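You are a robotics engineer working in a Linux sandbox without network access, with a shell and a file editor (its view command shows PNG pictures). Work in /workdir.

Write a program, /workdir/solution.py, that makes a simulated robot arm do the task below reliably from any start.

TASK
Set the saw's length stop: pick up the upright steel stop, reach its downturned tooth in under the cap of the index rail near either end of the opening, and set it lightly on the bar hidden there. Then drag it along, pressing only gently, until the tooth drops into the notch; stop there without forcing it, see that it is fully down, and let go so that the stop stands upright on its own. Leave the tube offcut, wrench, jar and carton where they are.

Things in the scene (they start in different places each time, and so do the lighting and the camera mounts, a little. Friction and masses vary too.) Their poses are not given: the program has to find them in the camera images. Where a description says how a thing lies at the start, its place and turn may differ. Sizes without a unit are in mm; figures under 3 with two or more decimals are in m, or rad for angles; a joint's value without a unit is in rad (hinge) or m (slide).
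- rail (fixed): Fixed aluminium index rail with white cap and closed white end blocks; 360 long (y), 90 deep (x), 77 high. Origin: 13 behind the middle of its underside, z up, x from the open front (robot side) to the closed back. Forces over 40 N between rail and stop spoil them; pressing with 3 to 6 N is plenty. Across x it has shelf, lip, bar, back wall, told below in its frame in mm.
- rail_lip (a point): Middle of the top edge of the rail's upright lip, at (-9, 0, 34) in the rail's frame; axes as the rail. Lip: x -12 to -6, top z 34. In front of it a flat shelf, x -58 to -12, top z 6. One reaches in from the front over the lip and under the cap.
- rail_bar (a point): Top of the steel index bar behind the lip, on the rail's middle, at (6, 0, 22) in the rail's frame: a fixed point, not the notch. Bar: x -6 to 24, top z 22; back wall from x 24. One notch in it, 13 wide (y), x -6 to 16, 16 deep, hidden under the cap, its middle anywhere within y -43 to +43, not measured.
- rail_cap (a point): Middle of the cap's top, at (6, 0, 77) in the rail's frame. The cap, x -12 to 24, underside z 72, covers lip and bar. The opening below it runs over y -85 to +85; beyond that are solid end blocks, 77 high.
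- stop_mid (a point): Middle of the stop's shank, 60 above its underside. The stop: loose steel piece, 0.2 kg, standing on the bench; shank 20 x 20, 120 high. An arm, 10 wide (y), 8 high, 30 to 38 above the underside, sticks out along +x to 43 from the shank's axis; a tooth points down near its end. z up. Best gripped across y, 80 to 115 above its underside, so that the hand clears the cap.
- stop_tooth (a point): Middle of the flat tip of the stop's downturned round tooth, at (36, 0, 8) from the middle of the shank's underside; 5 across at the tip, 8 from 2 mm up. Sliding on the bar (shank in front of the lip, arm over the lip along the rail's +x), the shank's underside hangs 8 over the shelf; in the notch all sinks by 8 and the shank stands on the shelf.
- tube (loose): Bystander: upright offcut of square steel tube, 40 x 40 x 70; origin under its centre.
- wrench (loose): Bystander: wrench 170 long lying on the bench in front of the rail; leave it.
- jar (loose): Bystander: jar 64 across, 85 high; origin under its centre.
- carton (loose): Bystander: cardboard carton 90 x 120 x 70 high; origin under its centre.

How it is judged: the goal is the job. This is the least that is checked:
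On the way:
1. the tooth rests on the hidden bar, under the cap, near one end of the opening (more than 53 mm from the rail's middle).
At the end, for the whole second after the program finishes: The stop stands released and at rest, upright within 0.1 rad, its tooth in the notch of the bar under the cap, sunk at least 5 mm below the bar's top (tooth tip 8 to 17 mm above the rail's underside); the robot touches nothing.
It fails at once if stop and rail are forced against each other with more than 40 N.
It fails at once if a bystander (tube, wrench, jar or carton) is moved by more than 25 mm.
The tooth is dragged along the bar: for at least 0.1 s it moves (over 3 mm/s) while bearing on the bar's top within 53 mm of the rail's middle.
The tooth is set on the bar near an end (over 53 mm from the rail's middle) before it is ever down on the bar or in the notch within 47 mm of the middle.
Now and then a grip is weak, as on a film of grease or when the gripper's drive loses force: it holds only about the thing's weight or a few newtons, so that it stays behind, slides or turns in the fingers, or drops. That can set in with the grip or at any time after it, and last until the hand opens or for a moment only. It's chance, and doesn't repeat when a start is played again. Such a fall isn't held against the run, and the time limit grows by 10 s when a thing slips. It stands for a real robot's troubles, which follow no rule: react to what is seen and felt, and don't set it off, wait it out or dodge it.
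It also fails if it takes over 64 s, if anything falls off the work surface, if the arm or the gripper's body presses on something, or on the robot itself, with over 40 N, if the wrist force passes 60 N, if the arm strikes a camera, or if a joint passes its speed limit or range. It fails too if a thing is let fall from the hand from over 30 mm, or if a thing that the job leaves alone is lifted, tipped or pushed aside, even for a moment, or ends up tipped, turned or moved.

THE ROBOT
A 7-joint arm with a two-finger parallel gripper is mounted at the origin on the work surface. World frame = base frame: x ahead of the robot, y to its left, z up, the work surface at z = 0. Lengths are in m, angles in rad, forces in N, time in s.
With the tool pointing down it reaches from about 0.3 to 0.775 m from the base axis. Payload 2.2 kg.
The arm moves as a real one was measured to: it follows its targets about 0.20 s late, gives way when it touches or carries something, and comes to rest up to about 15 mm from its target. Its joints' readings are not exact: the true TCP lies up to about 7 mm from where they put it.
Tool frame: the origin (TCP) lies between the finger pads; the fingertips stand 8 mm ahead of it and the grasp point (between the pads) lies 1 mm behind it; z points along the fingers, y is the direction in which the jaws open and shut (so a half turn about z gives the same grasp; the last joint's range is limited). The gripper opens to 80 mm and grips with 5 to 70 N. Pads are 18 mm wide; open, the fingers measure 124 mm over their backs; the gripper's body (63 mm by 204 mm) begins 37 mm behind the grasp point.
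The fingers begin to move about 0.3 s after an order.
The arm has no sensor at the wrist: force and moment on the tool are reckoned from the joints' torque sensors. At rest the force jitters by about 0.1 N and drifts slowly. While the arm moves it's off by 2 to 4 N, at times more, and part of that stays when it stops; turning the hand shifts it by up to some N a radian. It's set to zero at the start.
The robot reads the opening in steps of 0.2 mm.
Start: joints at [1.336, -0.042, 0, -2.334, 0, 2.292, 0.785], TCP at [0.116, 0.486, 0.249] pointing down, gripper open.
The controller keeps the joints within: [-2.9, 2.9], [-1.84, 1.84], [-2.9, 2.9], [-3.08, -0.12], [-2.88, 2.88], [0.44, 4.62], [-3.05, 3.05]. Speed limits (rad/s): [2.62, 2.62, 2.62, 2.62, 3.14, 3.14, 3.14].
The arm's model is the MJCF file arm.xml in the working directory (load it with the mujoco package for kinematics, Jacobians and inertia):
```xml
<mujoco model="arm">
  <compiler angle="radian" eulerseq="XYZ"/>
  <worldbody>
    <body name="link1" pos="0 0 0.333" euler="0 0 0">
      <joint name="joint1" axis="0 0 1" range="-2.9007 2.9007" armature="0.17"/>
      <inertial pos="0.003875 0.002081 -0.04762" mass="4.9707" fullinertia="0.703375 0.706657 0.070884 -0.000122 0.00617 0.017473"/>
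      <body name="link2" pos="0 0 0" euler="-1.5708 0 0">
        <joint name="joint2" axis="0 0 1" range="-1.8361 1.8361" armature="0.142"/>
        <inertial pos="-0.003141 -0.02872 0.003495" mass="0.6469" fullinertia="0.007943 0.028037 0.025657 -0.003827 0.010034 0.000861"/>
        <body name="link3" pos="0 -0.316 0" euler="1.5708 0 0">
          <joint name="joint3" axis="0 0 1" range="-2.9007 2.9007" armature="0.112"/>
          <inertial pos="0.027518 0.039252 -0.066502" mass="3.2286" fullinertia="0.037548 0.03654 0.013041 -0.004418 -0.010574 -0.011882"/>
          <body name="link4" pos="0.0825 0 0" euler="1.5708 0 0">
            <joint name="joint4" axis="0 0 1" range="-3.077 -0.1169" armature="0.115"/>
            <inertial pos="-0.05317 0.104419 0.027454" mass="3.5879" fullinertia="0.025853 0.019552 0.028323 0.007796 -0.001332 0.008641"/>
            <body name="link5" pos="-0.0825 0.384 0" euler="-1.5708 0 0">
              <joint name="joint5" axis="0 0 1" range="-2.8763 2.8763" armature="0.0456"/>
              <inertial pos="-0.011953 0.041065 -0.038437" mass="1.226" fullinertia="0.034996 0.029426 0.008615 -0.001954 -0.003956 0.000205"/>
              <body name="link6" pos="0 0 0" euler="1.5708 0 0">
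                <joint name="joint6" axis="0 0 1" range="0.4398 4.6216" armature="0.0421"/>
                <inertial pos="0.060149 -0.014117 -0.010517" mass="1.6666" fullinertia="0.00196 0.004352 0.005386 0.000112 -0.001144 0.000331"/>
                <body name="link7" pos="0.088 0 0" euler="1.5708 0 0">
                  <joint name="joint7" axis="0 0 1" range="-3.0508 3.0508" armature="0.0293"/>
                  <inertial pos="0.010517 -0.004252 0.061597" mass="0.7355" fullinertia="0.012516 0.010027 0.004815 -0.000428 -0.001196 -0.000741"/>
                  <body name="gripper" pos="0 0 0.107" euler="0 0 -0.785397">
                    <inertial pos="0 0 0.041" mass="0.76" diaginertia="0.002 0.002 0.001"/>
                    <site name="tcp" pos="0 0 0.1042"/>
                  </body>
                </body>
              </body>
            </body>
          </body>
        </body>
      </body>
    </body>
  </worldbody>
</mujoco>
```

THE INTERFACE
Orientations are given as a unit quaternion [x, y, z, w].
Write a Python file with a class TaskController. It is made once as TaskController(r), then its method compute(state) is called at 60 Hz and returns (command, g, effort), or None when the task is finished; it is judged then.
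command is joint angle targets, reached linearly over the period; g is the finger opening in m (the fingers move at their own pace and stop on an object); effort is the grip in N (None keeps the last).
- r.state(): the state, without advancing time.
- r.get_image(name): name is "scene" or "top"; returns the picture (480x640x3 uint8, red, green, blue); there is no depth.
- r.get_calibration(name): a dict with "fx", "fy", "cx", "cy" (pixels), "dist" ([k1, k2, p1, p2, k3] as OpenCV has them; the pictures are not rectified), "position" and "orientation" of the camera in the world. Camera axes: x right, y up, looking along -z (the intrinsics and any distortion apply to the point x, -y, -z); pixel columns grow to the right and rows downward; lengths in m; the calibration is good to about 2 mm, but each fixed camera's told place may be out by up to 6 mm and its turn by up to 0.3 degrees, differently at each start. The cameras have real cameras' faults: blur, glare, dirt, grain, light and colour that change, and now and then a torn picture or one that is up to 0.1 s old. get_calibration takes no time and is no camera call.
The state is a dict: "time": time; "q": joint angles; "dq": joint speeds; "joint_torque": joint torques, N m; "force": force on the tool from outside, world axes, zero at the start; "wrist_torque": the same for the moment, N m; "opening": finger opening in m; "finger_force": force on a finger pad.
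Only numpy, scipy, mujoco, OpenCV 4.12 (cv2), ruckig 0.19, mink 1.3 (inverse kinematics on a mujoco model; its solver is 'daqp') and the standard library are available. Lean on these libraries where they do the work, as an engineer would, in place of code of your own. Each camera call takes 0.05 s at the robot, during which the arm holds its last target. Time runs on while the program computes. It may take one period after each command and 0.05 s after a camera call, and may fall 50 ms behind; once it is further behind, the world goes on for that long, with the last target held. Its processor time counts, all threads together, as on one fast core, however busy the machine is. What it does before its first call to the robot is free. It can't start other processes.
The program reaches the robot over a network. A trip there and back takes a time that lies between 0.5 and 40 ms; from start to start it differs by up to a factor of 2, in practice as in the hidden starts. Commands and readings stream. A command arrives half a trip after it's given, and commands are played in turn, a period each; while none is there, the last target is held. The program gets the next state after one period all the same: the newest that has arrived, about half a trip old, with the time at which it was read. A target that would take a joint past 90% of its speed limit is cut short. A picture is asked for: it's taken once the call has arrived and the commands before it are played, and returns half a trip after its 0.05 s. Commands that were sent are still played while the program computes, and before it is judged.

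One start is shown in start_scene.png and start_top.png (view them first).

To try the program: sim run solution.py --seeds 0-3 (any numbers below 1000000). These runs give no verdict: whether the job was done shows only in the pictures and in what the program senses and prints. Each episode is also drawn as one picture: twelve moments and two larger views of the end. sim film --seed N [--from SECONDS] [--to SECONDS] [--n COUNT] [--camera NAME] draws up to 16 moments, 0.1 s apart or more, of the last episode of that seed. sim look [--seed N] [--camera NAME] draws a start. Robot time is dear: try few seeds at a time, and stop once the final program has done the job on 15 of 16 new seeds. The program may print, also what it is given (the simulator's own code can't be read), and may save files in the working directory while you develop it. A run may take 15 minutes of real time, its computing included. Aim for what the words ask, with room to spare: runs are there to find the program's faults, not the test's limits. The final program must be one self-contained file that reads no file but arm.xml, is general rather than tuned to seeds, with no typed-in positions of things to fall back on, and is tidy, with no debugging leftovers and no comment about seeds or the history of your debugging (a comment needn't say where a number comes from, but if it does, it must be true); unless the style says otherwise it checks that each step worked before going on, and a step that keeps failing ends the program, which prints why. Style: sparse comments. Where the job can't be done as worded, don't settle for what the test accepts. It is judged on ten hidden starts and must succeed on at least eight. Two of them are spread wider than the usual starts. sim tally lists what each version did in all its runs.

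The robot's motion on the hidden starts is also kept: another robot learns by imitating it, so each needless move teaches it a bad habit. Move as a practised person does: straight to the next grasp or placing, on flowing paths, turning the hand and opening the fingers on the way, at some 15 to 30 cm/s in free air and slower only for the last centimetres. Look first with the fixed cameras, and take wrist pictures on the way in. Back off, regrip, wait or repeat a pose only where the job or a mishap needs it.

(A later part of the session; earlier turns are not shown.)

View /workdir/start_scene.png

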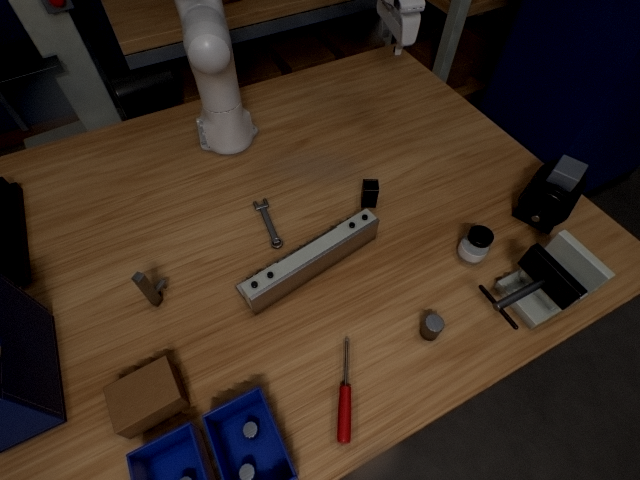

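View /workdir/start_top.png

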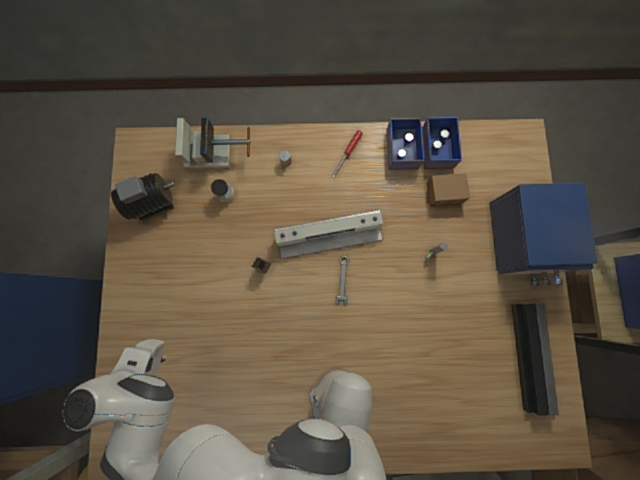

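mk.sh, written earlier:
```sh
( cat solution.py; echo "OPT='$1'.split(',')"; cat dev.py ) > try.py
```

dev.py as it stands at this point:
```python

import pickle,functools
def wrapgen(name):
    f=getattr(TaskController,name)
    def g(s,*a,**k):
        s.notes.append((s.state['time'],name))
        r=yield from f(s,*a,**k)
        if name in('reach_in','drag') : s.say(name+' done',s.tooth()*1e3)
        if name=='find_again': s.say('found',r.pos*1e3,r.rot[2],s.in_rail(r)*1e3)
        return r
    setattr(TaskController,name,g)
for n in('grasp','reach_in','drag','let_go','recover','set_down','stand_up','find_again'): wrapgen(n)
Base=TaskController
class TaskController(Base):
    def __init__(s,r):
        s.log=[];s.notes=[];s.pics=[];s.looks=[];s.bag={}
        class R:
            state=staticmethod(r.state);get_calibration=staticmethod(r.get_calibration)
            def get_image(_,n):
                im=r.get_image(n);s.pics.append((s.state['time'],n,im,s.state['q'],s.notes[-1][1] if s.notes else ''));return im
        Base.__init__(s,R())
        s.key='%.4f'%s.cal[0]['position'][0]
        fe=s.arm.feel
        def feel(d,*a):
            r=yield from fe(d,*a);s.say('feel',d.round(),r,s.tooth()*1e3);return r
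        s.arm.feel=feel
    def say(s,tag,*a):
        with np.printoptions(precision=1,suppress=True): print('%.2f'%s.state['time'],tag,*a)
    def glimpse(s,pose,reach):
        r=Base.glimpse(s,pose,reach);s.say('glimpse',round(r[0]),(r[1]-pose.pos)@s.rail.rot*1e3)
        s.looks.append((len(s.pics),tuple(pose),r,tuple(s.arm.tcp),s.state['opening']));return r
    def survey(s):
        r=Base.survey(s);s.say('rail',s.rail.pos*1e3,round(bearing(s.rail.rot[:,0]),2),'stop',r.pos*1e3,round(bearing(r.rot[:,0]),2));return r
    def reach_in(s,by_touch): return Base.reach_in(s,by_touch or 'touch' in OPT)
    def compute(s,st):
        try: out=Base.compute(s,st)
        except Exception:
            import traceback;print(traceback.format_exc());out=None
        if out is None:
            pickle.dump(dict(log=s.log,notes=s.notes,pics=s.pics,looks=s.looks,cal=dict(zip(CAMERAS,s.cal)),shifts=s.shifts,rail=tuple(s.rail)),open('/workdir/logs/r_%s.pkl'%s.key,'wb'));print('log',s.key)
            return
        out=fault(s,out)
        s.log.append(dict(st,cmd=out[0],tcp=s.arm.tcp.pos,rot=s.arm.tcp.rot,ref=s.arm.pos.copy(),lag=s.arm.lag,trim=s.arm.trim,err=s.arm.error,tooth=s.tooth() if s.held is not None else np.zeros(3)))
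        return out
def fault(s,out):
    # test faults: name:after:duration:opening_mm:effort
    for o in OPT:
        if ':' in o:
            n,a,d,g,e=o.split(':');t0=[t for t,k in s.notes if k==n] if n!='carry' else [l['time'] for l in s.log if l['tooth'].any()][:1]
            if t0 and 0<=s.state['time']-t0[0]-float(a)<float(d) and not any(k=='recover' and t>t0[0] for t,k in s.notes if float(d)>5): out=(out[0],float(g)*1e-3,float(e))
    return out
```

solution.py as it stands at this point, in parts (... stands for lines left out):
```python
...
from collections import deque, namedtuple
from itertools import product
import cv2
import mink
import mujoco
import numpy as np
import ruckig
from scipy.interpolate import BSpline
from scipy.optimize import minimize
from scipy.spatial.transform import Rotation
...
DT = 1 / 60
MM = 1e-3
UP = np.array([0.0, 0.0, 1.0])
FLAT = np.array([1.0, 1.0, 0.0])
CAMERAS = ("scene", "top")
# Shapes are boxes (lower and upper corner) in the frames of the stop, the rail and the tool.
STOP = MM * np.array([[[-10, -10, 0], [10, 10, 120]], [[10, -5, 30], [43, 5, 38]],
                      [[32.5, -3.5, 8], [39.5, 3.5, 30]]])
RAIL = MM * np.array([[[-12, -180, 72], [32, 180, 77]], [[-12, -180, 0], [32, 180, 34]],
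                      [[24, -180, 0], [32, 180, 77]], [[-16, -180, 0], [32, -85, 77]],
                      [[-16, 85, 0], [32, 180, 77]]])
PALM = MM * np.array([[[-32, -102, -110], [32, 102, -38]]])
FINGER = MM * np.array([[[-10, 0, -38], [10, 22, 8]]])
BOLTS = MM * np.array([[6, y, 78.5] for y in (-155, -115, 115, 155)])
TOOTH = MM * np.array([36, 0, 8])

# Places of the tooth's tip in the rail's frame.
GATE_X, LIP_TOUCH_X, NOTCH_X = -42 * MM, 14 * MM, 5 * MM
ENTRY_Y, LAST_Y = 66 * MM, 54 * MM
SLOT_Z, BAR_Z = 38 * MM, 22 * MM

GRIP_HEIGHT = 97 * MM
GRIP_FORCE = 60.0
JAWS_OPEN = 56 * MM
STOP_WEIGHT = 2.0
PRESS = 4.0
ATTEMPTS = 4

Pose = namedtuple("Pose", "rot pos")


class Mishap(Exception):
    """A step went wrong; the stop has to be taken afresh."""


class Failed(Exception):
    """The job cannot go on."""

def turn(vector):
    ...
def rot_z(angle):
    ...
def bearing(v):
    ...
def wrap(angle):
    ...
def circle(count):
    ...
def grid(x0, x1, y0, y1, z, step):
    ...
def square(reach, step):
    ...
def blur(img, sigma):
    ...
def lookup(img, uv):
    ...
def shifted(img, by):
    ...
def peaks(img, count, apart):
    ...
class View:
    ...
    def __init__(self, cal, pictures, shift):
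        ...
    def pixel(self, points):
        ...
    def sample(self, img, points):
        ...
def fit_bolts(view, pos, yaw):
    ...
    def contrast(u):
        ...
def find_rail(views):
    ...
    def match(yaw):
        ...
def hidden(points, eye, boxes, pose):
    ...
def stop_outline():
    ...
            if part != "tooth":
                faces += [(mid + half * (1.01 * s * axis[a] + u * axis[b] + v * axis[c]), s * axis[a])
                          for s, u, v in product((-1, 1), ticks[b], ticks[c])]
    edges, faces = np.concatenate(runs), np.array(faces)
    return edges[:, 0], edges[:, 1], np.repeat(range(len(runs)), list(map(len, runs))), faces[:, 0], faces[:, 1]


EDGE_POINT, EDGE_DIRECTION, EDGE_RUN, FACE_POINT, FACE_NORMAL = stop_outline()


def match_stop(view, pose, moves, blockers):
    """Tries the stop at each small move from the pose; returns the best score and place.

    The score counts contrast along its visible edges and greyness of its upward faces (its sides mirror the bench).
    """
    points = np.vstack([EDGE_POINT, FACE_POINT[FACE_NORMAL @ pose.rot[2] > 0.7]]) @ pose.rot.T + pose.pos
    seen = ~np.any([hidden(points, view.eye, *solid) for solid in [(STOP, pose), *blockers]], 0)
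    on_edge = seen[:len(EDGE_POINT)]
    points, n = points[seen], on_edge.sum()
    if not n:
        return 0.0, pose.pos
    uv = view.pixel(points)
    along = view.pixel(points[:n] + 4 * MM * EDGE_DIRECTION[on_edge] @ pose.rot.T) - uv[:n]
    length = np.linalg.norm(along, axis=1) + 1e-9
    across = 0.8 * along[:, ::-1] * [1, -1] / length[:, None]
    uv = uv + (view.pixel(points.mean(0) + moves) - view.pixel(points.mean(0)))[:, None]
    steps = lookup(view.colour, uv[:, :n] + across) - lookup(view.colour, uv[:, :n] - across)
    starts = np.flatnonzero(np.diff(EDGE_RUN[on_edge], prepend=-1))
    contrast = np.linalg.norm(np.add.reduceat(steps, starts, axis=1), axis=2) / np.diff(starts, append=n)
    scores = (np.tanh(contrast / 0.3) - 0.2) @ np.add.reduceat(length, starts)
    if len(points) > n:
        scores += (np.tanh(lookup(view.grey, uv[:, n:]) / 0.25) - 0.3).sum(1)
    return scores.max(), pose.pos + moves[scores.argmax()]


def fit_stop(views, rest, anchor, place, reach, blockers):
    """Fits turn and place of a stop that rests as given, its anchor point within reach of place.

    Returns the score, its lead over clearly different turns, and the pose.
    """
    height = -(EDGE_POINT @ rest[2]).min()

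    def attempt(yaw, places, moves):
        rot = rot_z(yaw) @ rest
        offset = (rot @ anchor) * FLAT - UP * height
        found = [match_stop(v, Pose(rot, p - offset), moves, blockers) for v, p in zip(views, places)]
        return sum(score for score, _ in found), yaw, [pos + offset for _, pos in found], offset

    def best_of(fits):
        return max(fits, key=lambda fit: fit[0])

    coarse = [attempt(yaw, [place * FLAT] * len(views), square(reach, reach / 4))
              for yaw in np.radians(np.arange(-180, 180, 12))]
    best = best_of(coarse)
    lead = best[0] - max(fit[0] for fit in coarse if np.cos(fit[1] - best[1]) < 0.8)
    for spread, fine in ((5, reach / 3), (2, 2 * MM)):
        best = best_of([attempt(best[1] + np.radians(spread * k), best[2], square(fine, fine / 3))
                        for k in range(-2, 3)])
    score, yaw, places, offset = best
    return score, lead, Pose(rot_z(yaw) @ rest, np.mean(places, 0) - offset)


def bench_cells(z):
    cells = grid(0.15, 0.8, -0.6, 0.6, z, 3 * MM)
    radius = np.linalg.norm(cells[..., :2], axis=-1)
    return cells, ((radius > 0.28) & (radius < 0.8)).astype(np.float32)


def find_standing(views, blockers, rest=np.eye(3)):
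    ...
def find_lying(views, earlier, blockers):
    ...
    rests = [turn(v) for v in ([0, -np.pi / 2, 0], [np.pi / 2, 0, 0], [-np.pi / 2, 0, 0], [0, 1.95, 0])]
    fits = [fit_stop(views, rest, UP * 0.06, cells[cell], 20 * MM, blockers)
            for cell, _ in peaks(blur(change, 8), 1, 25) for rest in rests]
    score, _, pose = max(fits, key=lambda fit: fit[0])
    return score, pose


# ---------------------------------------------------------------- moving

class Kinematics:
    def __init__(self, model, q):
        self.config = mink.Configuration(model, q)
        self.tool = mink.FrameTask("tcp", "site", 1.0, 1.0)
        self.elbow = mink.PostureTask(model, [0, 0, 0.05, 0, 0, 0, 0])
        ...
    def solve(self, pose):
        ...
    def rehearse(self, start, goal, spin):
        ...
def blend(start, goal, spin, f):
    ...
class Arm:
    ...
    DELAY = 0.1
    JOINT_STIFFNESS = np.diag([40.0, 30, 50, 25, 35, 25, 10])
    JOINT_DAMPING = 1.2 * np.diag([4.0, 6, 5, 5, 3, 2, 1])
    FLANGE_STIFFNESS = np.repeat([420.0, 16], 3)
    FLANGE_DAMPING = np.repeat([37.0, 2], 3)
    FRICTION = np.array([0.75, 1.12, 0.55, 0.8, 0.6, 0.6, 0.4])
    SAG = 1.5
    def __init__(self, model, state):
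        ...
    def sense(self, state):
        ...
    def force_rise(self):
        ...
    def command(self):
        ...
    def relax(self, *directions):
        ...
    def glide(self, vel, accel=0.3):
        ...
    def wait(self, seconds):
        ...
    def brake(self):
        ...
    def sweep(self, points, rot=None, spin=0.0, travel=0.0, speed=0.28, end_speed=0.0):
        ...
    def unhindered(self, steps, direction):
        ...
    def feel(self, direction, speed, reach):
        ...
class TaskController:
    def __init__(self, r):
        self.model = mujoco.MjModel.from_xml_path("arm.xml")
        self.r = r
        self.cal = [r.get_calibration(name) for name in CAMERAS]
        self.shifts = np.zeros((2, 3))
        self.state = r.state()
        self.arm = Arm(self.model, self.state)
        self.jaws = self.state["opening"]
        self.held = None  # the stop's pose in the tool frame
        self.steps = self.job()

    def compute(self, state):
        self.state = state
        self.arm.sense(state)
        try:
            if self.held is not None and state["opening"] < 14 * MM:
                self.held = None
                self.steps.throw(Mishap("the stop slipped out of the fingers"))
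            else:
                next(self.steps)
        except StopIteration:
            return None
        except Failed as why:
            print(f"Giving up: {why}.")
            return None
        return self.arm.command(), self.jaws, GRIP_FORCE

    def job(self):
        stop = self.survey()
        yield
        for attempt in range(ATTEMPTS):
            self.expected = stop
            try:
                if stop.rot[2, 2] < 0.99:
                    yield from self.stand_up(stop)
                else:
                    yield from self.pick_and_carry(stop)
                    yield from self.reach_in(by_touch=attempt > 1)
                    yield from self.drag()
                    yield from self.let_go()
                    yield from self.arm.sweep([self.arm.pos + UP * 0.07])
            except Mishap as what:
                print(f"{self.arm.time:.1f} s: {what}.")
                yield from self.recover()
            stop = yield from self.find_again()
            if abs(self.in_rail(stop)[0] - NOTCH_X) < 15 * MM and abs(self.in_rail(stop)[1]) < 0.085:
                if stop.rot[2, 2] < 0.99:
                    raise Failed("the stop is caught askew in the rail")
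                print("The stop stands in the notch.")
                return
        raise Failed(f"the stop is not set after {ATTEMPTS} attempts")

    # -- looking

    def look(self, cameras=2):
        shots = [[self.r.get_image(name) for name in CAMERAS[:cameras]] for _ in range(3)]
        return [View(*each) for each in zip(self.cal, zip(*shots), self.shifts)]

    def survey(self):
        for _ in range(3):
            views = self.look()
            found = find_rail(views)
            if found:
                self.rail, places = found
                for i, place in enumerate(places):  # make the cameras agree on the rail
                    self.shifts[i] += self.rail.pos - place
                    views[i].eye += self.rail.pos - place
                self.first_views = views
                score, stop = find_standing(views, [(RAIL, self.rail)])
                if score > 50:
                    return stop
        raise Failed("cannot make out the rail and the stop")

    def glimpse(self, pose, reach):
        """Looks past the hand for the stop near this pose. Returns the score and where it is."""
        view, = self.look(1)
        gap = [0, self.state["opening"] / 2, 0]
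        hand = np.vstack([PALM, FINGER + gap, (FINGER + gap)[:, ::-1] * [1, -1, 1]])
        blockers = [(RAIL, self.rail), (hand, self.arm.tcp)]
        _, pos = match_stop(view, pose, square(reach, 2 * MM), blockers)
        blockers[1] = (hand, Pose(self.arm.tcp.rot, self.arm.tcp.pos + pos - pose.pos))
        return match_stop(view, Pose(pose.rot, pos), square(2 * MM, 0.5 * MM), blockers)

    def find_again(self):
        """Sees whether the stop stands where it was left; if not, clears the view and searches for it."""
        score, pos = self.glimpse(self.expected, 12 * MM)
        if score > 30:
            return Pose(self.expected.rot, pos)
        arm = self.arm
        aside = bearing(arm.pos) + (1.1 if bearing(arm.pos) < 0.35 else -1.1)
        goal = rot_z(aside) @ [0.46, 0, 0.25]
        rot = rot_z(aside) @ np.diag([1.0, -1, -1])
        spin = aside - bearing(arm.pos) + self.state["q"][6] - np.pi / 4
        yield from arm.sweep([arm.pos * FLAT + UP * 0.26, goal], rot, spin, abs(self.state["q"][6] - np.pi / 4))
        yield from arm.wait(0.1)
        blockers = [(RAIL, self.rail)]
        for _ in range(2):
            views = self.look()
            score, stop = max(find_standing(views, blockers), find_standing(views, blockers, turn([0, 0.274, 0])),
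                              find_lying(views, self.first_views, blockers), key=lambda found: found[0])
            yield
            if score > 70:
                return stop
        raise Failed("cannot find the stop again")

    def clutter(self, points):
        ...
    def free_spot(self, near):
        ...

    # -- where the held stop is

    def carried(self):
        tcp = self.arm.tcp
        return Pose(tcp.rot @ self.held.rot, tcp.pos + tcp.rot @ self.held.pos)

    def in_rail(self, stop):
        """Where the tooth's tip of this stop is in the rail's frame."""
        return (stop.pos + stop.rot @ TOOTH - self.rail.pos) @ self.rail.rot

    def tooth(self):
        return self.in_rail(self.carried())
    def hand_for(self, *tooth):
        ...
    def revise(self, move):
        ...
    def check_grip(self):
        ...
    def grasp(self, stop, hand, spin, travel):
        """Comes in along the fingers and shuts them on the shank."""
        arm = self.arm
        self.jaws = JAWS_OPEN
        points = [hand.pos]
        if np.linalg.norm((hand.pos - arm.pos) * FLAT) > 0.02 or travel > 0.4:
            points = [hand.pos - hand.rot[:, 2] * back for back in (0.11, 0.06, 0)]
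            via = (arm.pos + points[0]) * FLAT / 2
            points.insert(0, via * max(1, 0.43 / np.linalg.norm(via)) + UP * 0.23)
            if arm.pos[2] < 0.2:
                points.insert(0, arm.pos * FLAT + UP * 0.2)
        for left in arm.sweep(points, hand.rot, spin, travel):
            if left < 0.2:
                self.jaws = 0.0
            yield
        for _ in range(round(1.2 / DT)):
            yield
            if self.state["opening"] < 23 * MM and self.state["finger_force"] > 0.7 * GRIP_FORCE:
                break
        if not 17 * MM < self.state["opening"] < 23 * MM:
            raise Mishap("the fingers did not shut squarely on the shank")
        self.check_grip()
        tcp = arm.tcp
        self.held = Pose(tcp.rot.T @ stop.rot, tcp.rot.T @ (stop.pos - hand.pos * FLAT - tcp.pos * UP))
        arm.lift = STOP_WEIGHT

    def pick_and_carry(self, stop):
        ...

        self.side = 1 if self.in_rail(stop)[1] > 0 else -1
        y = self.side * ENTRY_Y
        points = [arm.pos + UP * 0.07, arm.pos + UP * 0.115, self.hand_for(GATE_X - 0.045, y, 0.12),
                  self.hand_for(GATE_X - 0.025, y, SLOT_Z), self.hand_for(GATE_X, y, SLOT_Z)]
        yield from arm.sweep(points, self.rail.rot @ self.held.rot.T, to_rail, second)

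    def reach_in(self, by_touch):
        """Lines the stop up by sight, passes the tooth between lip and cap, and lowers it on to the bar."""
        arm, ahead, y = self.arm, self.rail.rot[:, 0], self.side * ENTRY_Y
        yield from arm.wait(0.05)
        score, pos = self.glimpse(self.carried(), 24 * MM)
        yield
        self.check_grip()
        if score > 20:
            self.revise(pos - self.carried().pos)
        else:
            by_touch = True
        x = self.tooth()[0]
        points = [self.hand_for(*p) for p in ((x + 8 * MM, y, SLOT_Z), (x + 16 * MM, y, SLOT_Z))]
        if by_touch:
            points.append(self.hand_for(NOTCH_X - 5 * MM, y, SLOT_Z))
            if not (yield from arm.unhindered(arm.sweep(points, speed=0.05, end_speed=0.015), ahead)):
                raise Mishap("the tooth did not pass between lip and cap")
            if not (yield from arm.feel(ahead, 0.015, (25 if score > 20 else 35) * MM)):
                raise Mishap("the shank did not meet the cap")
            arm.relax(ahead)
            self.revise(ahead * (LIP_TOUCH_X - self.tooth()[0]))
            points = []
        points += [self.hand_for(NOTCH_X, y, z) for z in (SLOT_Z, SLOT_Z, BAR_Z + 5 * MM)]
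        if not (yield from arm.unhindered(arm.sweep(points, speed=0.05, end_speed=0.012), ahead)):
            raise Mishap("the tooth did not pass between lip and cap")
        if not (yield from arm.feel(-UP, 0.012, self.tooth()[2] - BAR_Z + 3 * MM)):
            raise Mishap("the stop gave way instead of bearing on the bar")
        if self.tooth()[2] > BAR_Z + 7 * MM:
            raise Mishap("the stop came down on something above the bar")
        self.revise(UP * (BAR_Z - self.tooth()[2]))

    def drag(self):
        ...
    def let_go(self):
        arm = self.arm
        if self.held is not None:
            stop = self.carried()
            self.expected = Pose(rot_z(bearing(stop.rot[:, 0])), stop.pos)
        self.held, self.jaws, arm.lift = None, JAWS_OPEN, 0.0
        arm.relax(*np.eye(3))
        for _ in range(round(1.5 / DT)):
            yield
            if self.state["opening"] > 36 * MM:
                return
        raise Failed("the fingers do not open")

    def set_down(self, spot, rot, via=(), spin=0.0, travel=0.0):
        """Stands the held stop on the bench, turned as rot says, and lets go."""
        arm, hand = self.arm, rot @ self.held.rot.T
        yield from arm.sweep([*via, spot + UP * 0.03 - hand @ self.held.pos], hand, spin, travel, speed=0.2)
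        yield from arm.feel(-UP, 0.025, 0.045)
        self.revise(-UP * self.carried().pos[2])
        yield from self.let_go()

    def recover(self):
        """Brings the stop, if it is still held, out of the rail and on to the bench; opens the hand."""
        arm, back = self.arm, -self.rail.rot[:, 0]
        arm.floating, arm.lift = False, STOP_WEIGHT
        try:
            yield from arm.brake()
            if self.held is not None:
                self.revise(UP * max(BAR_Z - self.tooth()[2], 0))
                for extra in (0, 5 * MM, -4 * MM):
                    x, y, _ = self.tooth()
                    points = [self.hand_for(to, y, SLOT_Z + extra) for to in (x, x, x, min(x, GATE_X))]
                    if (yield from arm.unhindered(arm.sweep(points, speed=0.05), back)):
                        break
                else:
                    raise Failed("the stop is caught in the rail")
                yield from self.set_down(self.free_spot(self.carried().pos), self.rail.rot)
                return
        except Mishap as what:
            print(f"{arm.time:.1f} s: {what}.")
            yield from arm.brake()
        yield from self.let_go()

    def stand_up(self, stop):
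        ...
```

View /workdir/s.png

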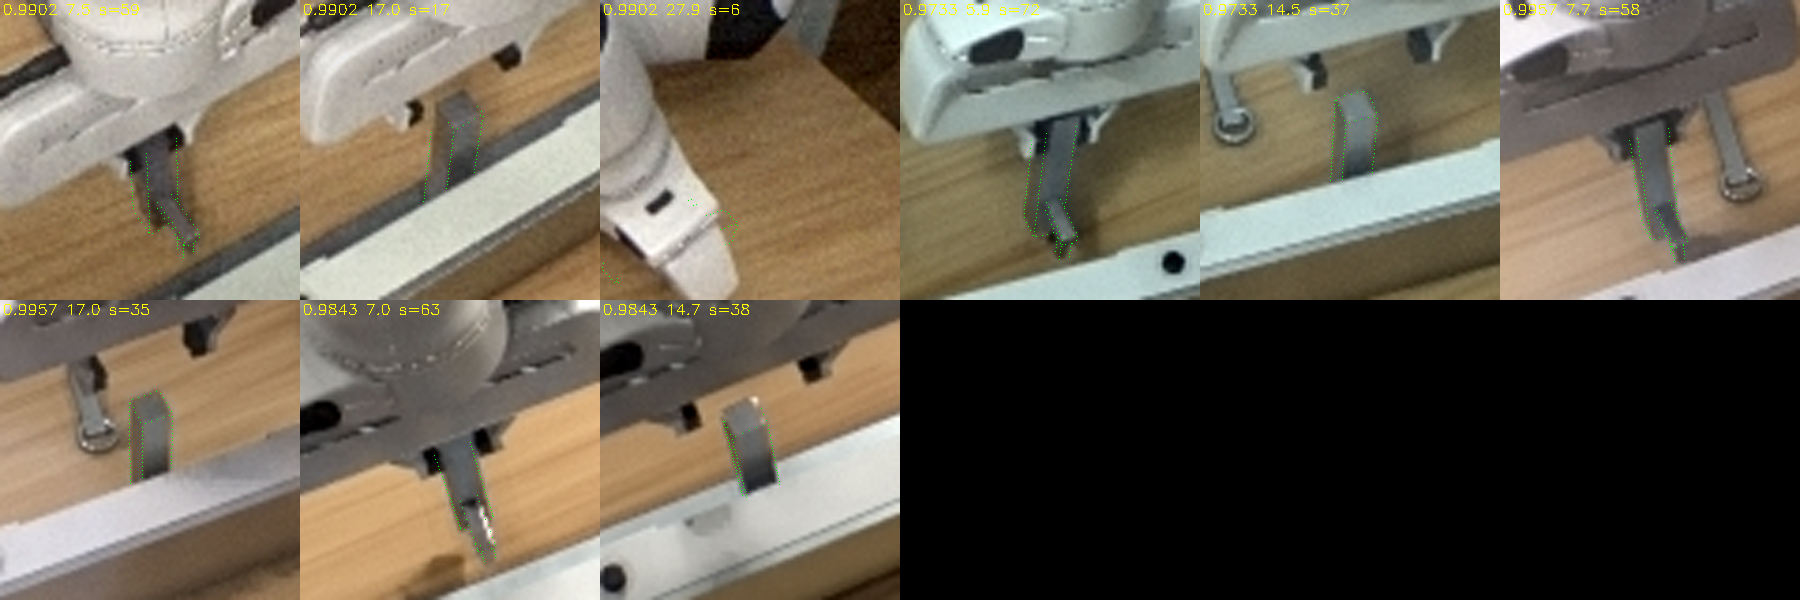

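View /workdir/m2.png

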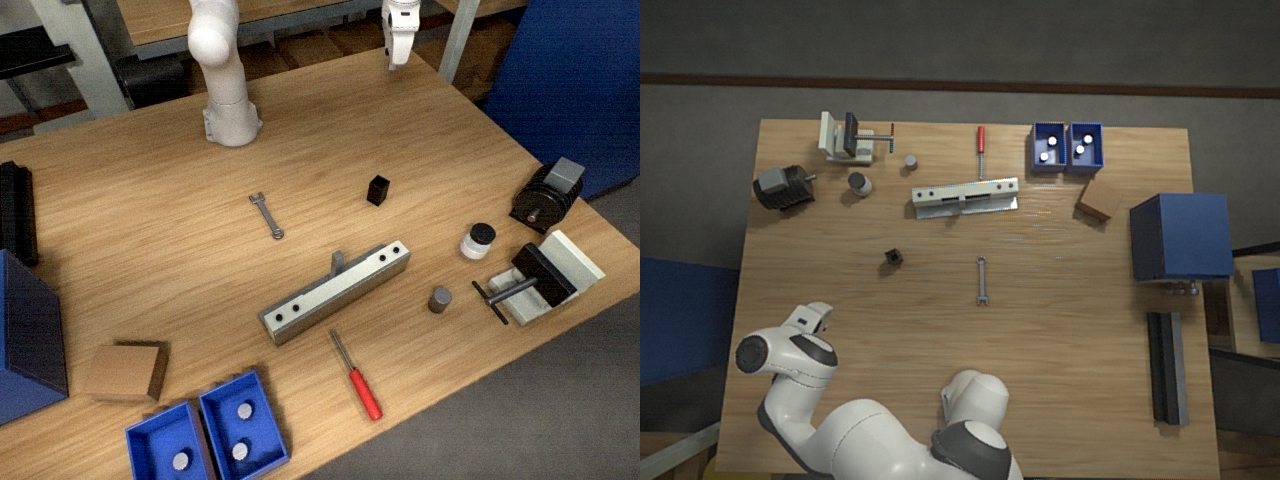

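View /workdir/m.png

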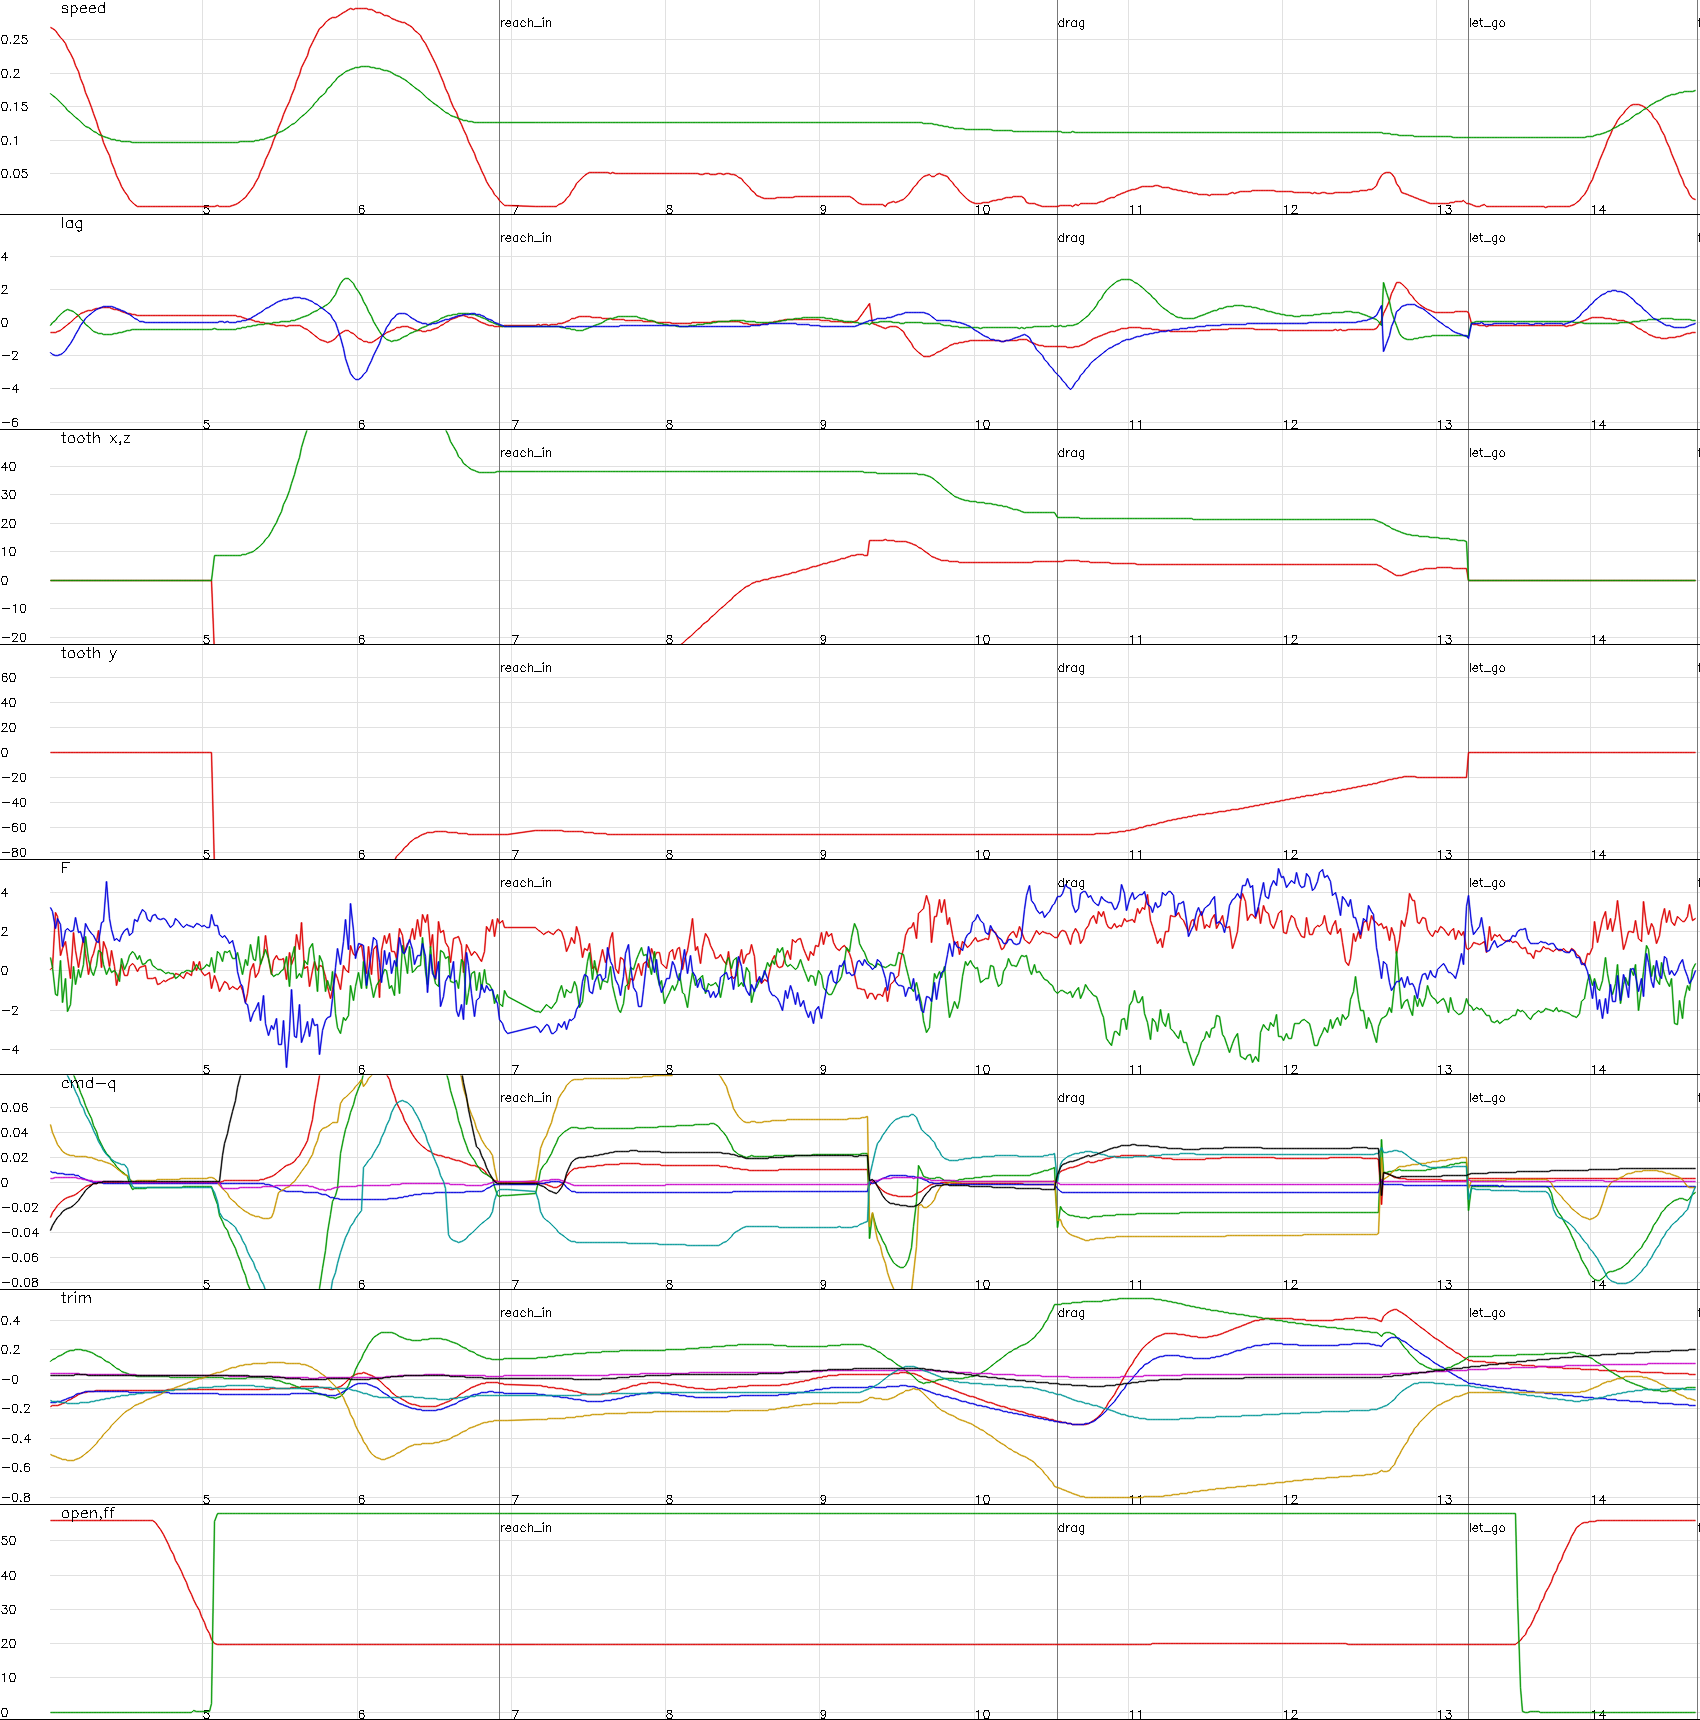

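```bash
cd /workdir; python3 - <<'E'
s=open('solution.py').read()
def rep(a,b,n=1):
    global s
    assert s.count(a)>=1,a
    s=s.replace(a,b)
def cut(a,b,new):
    global s
    i=s.index(a);j=s.index(b,i);s=s[:i]+new+s[j:]
rep('FINGER = MM * np.array([[[-10, 0, -38], [10, 22, 8]]])\n','')
rep('Pose = namedtuple("Pose", "rot pos")\n','Pose = namedtuple("Pose", "rot pos")\nMatch = namedtuple("Match", "score most pos")\nFit = namedtuple("Fit", "score quality lead pose")\n')
rep('returns the best score and place.','returns the best, and the most it could have scored.')
rep("return 0.0, pose.pos\n","return Match(0.0, 1.0, pose.pos)\n")
rep("    return scores.max(), pose.pos + moves[scores.argmax()]","    return Match(scores.max(), 0.8 * length.sum() + 0.7 * (len(points) - n), pose.pos + moves[scores.argmax()])")
cut('def fit_stop','def bench_cells','''def fit_stop(views, rest, anchor, place, reach, blockers):
    """Fits turn and place of a stop that rests as given, its anchor point within reach of place.

    The fit's lead is by how much it outscores clearly different turns.
    """
    height = -(STOP_CORNERS @ rest[2]).min()

    def attempt(yaw, places, moves):
        rot = rot_z(yaw) @ rest
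        offset = (rot @ anchor) * FLAT - UP * height
        found = [match_stop(v, Pose(rot, p - offset), moves, blockers) for v, p in zip(views, places)]
        return sum(m.score for m in found), yaw, [m.pos + offset for m in found], found

    def best_of(attempts):
        return max(attempts, key=lambda each: each[0])

    coarse = [attempt(yaw, [place * FLAT] * len(views), square(reach, reach / 4))
              for yaw in np.radians(np.arange(-180, 180, 12))]
    score, yaw, places, found = best_of(coarse)
    lead = score - max(each[0] for each in coarse if np.cos(each[1] - yaw) < 0.8)
    for spread, near in ((5, reach / 3), (2, 2 * MM)):
        score, yaw, places, found = best_of([attempt(yaw + np.radians(spread * k), places, square(near, near / 3))
                                             for k in range(-2, 3)])
    pose = Pose(rot_z(yaw) @ rest, np.mean([m.pos for m in found], 0))
    return Fit(score, score / sum(m.most for m in found), lead, pose)


''')
rep("EDGE_POINT, EDGE_DIRECTION, EDGE_RUN, FACE_POINT, FACE_NORMAL = stop_outline()\n","EDGE_POINT, EDGE_DIRECTION, EDGE_RUN, FACE_POINT, FACE_NORMAL = stop_outline()\nSTOP_CORNERS = np.array([corner for box in STOP for corner in product(*box.T)])\n")
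cut('def bench_cells','# ---------------------------------------------------------------- moving','''def bench_cells(z, near):
    """A grid at height z, and which cells are in the arm's reach and, if near is given, not far from there."""
    cells = grid(0.1, 0.8, -0.6, 0.6, z, 3 * MM)
    radius = np.linalg.norm(cells[..., :2], axis=-1)
    allowed = (radius > 0.28) & (radius < 0.8)
    if near is not None:
        allowed &= np.linalg.norm((cells - near) * FLAT, axis=-1) < 0.3
    return cells, allowed.astype(np.float32)


def find_standing(views, blockers, near=None, rest=np.eye(3)):
    """Looks for the stop's top, a lone grey patch in both views, and returns the likeliest fit."""
    top = UP * STOP[0, 1, 2]
    cells, both = bench_cells(top[2], near)
    for view, spare in zip(views, (1, 3)):  # from above, the stop's arm may adjoin the patch
        grey = blur(view.sample(view.grey, cells), 1.5)
        around = np.maximum(np.sort([shifted(grey, d) for d in 8 * circle(12)], 0)[-spare], 0)
        both *= cv2.dilate(np.maximum(grey - around, 0) / (np.abs(grey) + around + 0.1), np.ones((3, 3), np.uint8))
    patches = list(peaks(blur(both, 1), 4, 8))
    fits = [(fit_stop(views, rest, top, cells[cell], 6 * MM, blockers), strength)
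            for cell, strength in patches if strength >= 0.3 * patches[0][1]]
    return max(fits, key=lambda each: (each[0].score + 3 * each[0].lead) * each[1] ** 0.5)[0]


def find_lying(views, blockers, near, earlier):
    """Looks for the stop on its back, a side or its arm, where the bench has turned grey since the earlier views."""
    cells, change = bench_cells(20 * MM, near)
    for now, then, floor in zip(views, earlier, (0.05, 0.0)):  # the rail may hide it from the scene camera
        gain = np.tanh(now.sample(now.grey, cells) / 0.3) - np.maximum(np.tanh(then.sample(then.grey, cells) / 0.3), 0)
        change *= np.maximum(blur(gain, 1.5), 0) + floor
    change = blur(change, 8)
    place = cells.reshape(-1, 3)[change.argmax()]
    return max((fit_stop(views, turn(rest), UP * 0.06, place, 20 * MM, blockers) for rest in LYING),
               key=lambda fit: fit.score)


''')
rep("TOOTH = MM * np.array([36, 0, 8])\n","""TOOTH = MM * np.array([36, 0, 8])

# Rotation vectors of the ways in which a toppled stop can rest.
LEANING = [0, 0.274, 0]
LYING = [[0, -np.pi / 2, 0], [np.pi / 2, 0, 0], [-np.pi / 2, 0, 0], [0, 1.95, 0]]
""")
rep("""                self.held = None
                self.steps.throw""","""                self.expected = self.upright(0.0)
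                self.held = None
                self.steps.throw""")
rep("self.reach_in(by_touch=attempt > 1)","self.reach_in()")
rep("for attempt in range(ATTEMPTS)","for _ in range(ATTEMPTS)")
rep("""                score, stop = find_standing(views, [(RAIL, self.rail)])
                if score > 50:
                    return stop
""","""                fit = find_standing(views, [(RAIL, self.rail)])
                if fit.quality > 0.15:
                    return fit.pose
""")
cut('    def glimpse','        arm = self.arm\n        aside','''    def glimpse(self, pose, reach):
        """Looks past the hand for the stop near this pose. Returns where it is, or None."""
        view, = self.look(1)
        blockers = [(RAIL, self.rail), (PALM, self.arm.tcp)]
        match = match_stop(view, pose, square(reach, 2 * MM), blockers)
        match = match_stop(view, Pose(pose.rot, match.pos), square(2 * MM, 0.5 * MM), blockers)
        return match.pos if match.score > max(0.25 * match.most, 15) else None

    def find_again(self):
        """Sees whether the stop stands where it was left; if not, clears the view and searches for it."""
        pos = self.glimpse(self.expected, 14 * MM)
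        if pos is not None:
            return Pose(self.expected.rot, pos)
''')
cut('        blockers = [(RAIL, self.rail)]\n        for _ in range(2)','        raise Failed("cannot find the stop again")','''        blockers, near = [(RAIL, self.rail)], self.expected.pos
        for _ in range(2):
            views = self.look()
            fits = [fit_stop(views, np.eye(3), UP * 0.06, near, 14 * MM, blockers),
                    find_standing(views, blockers, near), find_standing(views, blockers, near, turn(LEANING)),
                    find_lying(views, blockers, near, self.first_views)]
            yield
            fit = max(fits, key=lambda fit: fit.score * fit.quality)
            if fit.quality > 0.25:
                return fit.pose
''')
rep('''    def in_rail(self''','''    def upright(self, z):
        """The pose that the held stop will have if it comes to stand at height z."""
        stop = self.carried()
        return Pose(rot_z(bearing(stop.rot[:, 0])), stop.pos * FLAT + UP * z)

    def in_rail(self''')
rep("if left < 0.2:","if left < 0.45:")
cut('    def reach_in','        if not (yield from arm.feel(-UP, 0.012, self.tooth()[2] - BAR_Z','''    def reach_in(self):
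        """Passes the tooth between lip and cap, feels for the depth, and lowers the tooth on to the bar."""
        arm, ahead, y = self.arm, self.rail.rot[:, 0], self.side * ENTRY_Y
        yield from arm.wait(0.05)
        seen = self.glimpse(self.carried(), 26 * MM)
        yield
        self.check_grip()
        if seen is not None:
            self.revise(seen - self.carried().pos)
        x = self.tooth()[0]
        points = [self.hand_for(to, y, SLOT_Z) for to in (x + 6 * MM, x + 14 * MM, LIP_TOUCH_X - 12 * MM)]
        if not (yield from arm.unhindered(arm.sweep(points, speed=0.05, end_speed=0.018), ahead)):
            raise Mishap("the tooth did not pass between lip and cap")
        beyond = 18 * MM if seen is None else 6 * MM
        yield from arm.feel(ahead, 0.018, LIP_TOUCH_X + beyond - self.tooth()[0])
        arm.relax(ahead)
        self.revise(ahead * (LIP_TOUCH_X - self.tooth()[0]))
        points = [self.hand_for(NOTCH_X, y, z) for z in (SLOT_Z - 2 * MM, BAR_Z + 5 * MM)]
        yield from arm.sweep(points, speed=0.05, end_speed=0.012)
''')
rep("""                    yield from self.let_go()
                    yield from self.arm.sweep""","""                    self.expected = self.upright(SHELF_Z)
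                    yield from self.let_go()
                    yield from self.arm.sweep""")
rep("SLOT_Z, BAR_Z = 38 * MM, 22 * MM\n","SLOT_Z, BAR_Z = 38 * MM, 22 * MM\nSHELF_Z = 6 * MM\n")
rep("""        if self.held is not None:
            stop = self.carried()
            self.expected = Pose(rot_z(bearing(stop.rot[:, 0])), stop.pos)
""","")
rep("        self.revise(-UP * self.carried().pos[2])\n","        self.expected = self.upright(0.0)\n")
open('solution.py','w').write(s)

s=open('dev.py').read()
cut("    def glimpse","    def survey",'''    def glimpse(s,pose,reach):
        r=Base.glimpse(s,pose,reach);m=LAST[0];s.say('glimpse',round(m.score),round(m.score/m.most,2),(m.pos-pose.pos)@s.rail.rot*1e3)
        s.looks.append((len(s.pics),tuple(pose),(m.score,m.pos),tuple(s.arm.tcp),s.state['opening']));return r
''')
cut("    def reach_in","    def compute","")
rep("        try: out=Base","        if 'grease' in OPT and st['finger_force']>2: st=dict(st,finger_force=60.)\n        try: out=Base")
s+='''
LAST=[None];_ms=match_stop;_fs=fit_stop
def match_stop(*a):
    LAST[0]=_ms(*a);return LAST[0]
def fit_stop(*a):
    f=_fs(*a)
    if 'v' in OPT: print('   fit',round(f.score),round(f.quality,2),round(f.lead),(f.pose.pos*1e3).round(),f.pose.rot[2].round(1),f.pose.rot[:,2].round(1))
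    return f
'''
open('dev.py','w').write(s)
E
sh mk.sh v,carry:0.7:0.4:40:60; sim run try.py --seeds 14-17 | grep -v -e 'done'
```

```text
seed 14: ran (13.02 s, 1.12 s of it while the program computed)
  peaks (forces smoothed over 0.04 s; joint_speed as a share of its limit): {'wrist_N': 3.38, 'joint_speed': 0.57}
  printed:
       fit 163 0.68 42 [ 559. -221.    0.] [0. 0. 1.] [0. 0. 1.]
    0.00 rail [654.3  34.2   0. ] 0.13 stop [ 559.  -220.6    0. ] -2.9
    6.5 s: the stop slipped out of the fingers.
    7.40 glimpse -7 -0.04 [ -4.6 -15.5   0. ]
       fit 66 0.24 0 [558. -86.   0.] [0. 0. 1.] [0. 0. 1.]
       fit -23 -0.1 2 [ 675. -307.    0.] [0. 0. 1.] [0. 0. 1.]
       fit 36 0.17 2 [699. -17.   0.] [0. 0. 1.] [0. 0. 1.]
       fit -1 -0.0 9 [ 563. -179.    0.] [0. 0. 1.] [0. 0. 1.]
       fit -39 -0.15 0 [ 395. -187.    0.] [0. 0. 1.] [0. 0. 1.]
       fit -18 -0.07 5 [ 705. -295.    3.] [-0.3  0.   1. ] [-0.3 -0.1  1. ]
       fit 46 0.21 15 [705. -50.   3.] [-0.3  0.   1. ] [-0.   0.3  1. ]
       fit -7 -0.02 16 [ 562. -160.    3.] [-0.3  0.   1. ] [-0.  -0.3  1. ]
       fit -38 -0.14 2 [ 393. -158.    3.] [-0.3  0.   1. ] [-0.  -0.3  1. ]
       fit 380 0.75 40 [ 564. -153.   10.] [1. 0. 0.] [0.2 1.  0. ]
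       fit 374 0.66 2 [ 563. -152.   10.] [0. 1. 0.] [0.2 1.  0. ]
       fit 357 0.63 17 [584. -34.  10.] [ 0. -1.  0.] [-0.2 -1.   0. ]
       fit 308 0.62 30 [ 570. -149.   54.] [-0.9  0.  -0.4] [ 0.1  0.9 -0.4]
    11.62 found [ 564.4 -152.9   10. ] [1. 0. 0.] [-111.4 -166.1   46. ]
    Giving up: the stop has fallen where the hand cannot take it.
    log 0.9902
seed 15: ran (11.33 s, 1.12 s of it while the program computed)
  peaks (forces smoothed over 0.04 s; joint_speed as a share of its limit): {'wrist_N': 2.76, 'joint_speed': 0.6}
  printed:
       fit 93 0.25 16 [ 385. -604.    0.] [0. 0. 1.] [0. 0. 1.]
       fit 158 0.68 36 [431. 258.   0.] [0. 0. 1.] [0. 0. 1.]
       fit 32 0.1 4 [ 466. -514.    0.] [0. 0. 1.] [0. 0. 1.]
       fit -25 -0.09 8 [ 490. -602.    0.] [0. 0. 1.] [0. 0. 1.]
    0.00 rail [544.9  60.4   0. ] -0.16 stop [430.5 258.4   0. ] 2.44
    5.2 s: the stop slipped out of the fingers.
    6.02 glimpse 24 0.16 [ 8.5 10.   0. ]
       fit 86 0.31 8 [464. 153.   0.] [0. 0. 1.] [0. 0. 1.]
       fit 124 0.48 10 [386.  31.   0.] [0. 0. 1.] [0. 0. 1.]
       fit 79 0.42 13 [526.  99.   0.] [0. 0. 1.] [0. 0. 1.]
       fit 126 0.56 1 [360.  42.   3.] [-0.3  0.   1. ] [ 0.2 -0.1  1. ]
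       fit 81 0.46 9 [499.  75.   3.] [-0.3  0.   1. ] [0.2 0.2 1. ]
       fit 260 0.63 3 [506.  75.  10.] [1. 0. 0.] [-0.5  0.9  0. ]
       fit 340 0.7 90 [446. 181.  10.] [0. 1. 0.] [ 0.5 -0.9  0. ]
       fit 271 0.63 34 [505.  74.  10.] [ 0. -1.  0.] [-0.5  0.9  0. ]
       fit 249 0.62 4 [509.  80.  54.] [-0.9  0.  -0.4] [-0.5  0.8 -0.4]
    9.96 found [446.1 180.6  10. ] [0. 1. 0.] [-83.4 118.8  10. ]
    Giving up: the stop has fallen where the hand cannot take it.
    log 0.9733
seed 16: ran (50.08 s, 2.33 s of it while the program computed)
  peaks (forces smoothed over 0.04 s; joint_speed as a share of its limit): {'wrist_N': 6.82, 'joint_speed': 0.81}
  printed:
       fit 104 0.37 43 [ 559. -260.    0.] [0. 0. 1.] [0. 0. 1.]
       fit 97 0.38 1 [396.  48.   0.] [0. 0. 1.] [0. 0. 1.]
    0.00 rail [530.9  40.9   0. ] -0.06 stop [ 559.  -259.9    0. ] -1.26
    6.7 s: the stop slipped out of the fingers.
    7.62 glimpse -22 -0.14 [-15.3 -12.4   0. ]
       fit -28 -0.12 0 [447. -55.   0.] [0. 0. 1.] [0. 0. 1.]
       fit 99 0.38 1 [395.  48.   0.] [0. 0. 1.] [0. 0. 1.]
       fit 60 0.22 13 [383. 245.   0.] [0. 0. 1.] [0. 0. 1.]
       fit 109 0.47 3 [368.  60.   3.] [-0.3  0.   1. ] [ 0.2 -0.1  1. ]
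       fit 70 0.27 12 [424. 243.   3.] [-0.3  0.   1. ] [-0.3  0.   1. ]
       fit 274 0.52 26 [ 436. -181.   10.] [1. 0. 0.] [-0.1 -1.   0. ]
       fit 245 0.43 0 [ 431. -302.   10.] [0. 1. 0.] [0. 1. 0.]
       fit 263 0.46 12 [ 435. -182.   10.] [ 0. -1.  0.] [-0. -1.  0.]
       fit 221 0.44 1 [ 439. -184.   54.] [-0.9  0.  -0.4] [ 0.  -0.9 -0.4]
    11.71 found [ 436.  -180.8   10. ] [1. 0. 0.] [ -82.  -234.8   46. ]
    17.5 s: the stop slipped out of the fingers.
    18.31 glimpse -20 -0.11 [ -1.1 -16.1   0. ]
       fit 55 0.2 29 [ 429. -179.    0.] [0. 0. 1.] [0. 0. 1.]
       fit 103 0.4 3 [396.  48.   0.] [0. 0. 1.] [0. 0. 1.]
       fit 112 0.46 2 [428.  47.   3.] [-0.3  0.   1. ] [-0.3 -0.   1. ]
       fit 363 0.69 27 [ 434. -184.   10.] [1. 0. 0.] [ 0.1 -1.   0. ]
       fit 317 0.56 3 [ 441. -303.   10.] [0. 1. 0.] [-0.1  1.   0. ]
       fit 346 0.61 32 [ 436. -183.   10.] [ 0. -1.  0.] [ 0. -1.  0.]
       fit 280 0.56 1 [ 446. -186.   54.] [-0.9  0.  -0.4] [-0.  -0.9 -0.4]
    22.35 found [ 434.2 -183.6   10. ] [1. 0. 0.] [ -82.7 -237.6   46. ]
    28.74 feel [-0. -0. -1.] False [-138.5 -291.8   76.3]
    30.34 glimpse 22 0.13 [  7.4 -15.6   0. ]
       fit 152 0.57 29 [ 412. -277.    0.] [0. 0. 1.] [0. 0. 1.]
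       fit 153 0.57 29 [ 412. -278.    0.] [0. 0. 1.] [0. 0. 1.]
       fit 110 0.42 15 [ 442. -270.    3.] [-0.3  0.   1. ] [-0.3 -0.1  1. ]
       fit 54 0.11 15 [ 341. -273.   10.] [1. 0. 0.] [ 0.9 -0.5  0. ]
       fit 24 0.04 9 [ 346. -313.   10.] [0. 1. 0.] [1.  0.1 0. ]
       fit 17 0.03 13 [ 345. -246.   10.] [ 0. -1.  0.] [ 0.8 -0.6  0. ]
       fit 44 0.09 21 [ 353. -258.   54.] [-0.9  0.  -0.4] [ 0.7 -0.6 -0.4]
    33.82 found [ 412.3 -277.7    0. ] [0. 0. 1.] [-135.  -316.4    8. ]
    39.47 glimpse 55 0.49 [-12.6   1.3   0. ]
    41.82 feel [ 1. -0.  0.] True [ 10.2 -65.7  36.4]
    43.18 feel [-0. -0. -1.] True [  6.9 -65.8  22.5]
    47.05 feel [-0. -0. -1.] True [ 3.7 10.4 13.9]
    48.53 glimpse 32 0.37 [ 3.6 -1.3  0. ]
    48.53 found [502.8  51.5   6. ] [0. 0. 1.] [ 7.3  9.1 14. ]
    The stop stands in the notch.
    log 0.9957
seed 17: ran (13.48 s, 1.43 s of it while the program computed)
  peaks (forces smoothed over 0.04 s; joint_speed as a share of its limit): {'wrist_N': 2.99, 'joint_speed': 0.57}
  printed:
       fit 192 0.64 62 [ 440. -303.    0.] [0. 0. 1.] [0. 0. 1.]
    0.00 rail [ 661.5 -118.9    0. ] -0.05 stop [ 440.4 -302.7    0. ] 1.31
    6.6 s: the stop slipped out of the fingers.
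    7.38 glimpse 13 0.14 [-14.1   2.3   0. ]
       fit 95 0.37 27 [ 577. -174.    0.] [0. 0. 1.] [0. 0. 1.]
       fit 39 0.14 9 [ 505. -159.    0.] [0. 0. 1.] [0. 0. 1.]
       fit 71 0.28 29 [349. -14.   0.] [0. 0. 1.] [0. 0. 1.]
       fit 74 0.29 14 [768. -56.   0.] [0. 0. 1.] [0. 0. 1.]
       fit 74 0.27 6 [ 587. -156.    0.] [0. 0. 1.] [0. 0. 1.]
       fit 27 0.13 10 [ 536. -163.    3.] [-0.3  0.   1. ] [-0.3  0.   1. ]
       fit 46 0.21 7 [381. -18.   3.] [-0.3  0.   1. ] [-0.3  0.1  1. ]
       fit 64 0.25 7 [800. -55.   3.] [-0.3  0.   1. ] [-0.3  0.   1. ]
       fit 71 0.25 10 [ 596. -131.    3.] [-0.3  0.   1. ] [-0.  -0.3  1. ]
       fit 339 0.67 5 [576. -77.  10.] [1. 0. 0.] [-0.5 -0.9  0. ]
       fit 327 0.57 6 [575. -75.  10.] [0. 1. 0.] [-0.5 -0.9  0. ]
       fit 433 0.74 95 [ 517. -180.   10.] [ 0. -1.  0.] [0.5 0.9 0. ]
       fit 295 0.59 11 [ 535. -182.   54.] [-0.9  0.  -0.4] [ 0.3  0.9 -0.4]
    12.04 found [ 516.8 -180.1   10. ] [ 0. -1.  0.] [-105.7  -77.    10. ]
    Giving up: the stop has fallen where the hand cannot take it.
    log 0.9843
seed 14 drawn, picture: /workdir/pics/film_64_14.png
seed 15 drawn, picture: /workdir/pics/film_64_15.png
seed 16 drawn, picture: /workdir/pics/film_64_16.png
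seed 17 drawn, picture: /workdir/pics/film_64_17.png
4 run
```

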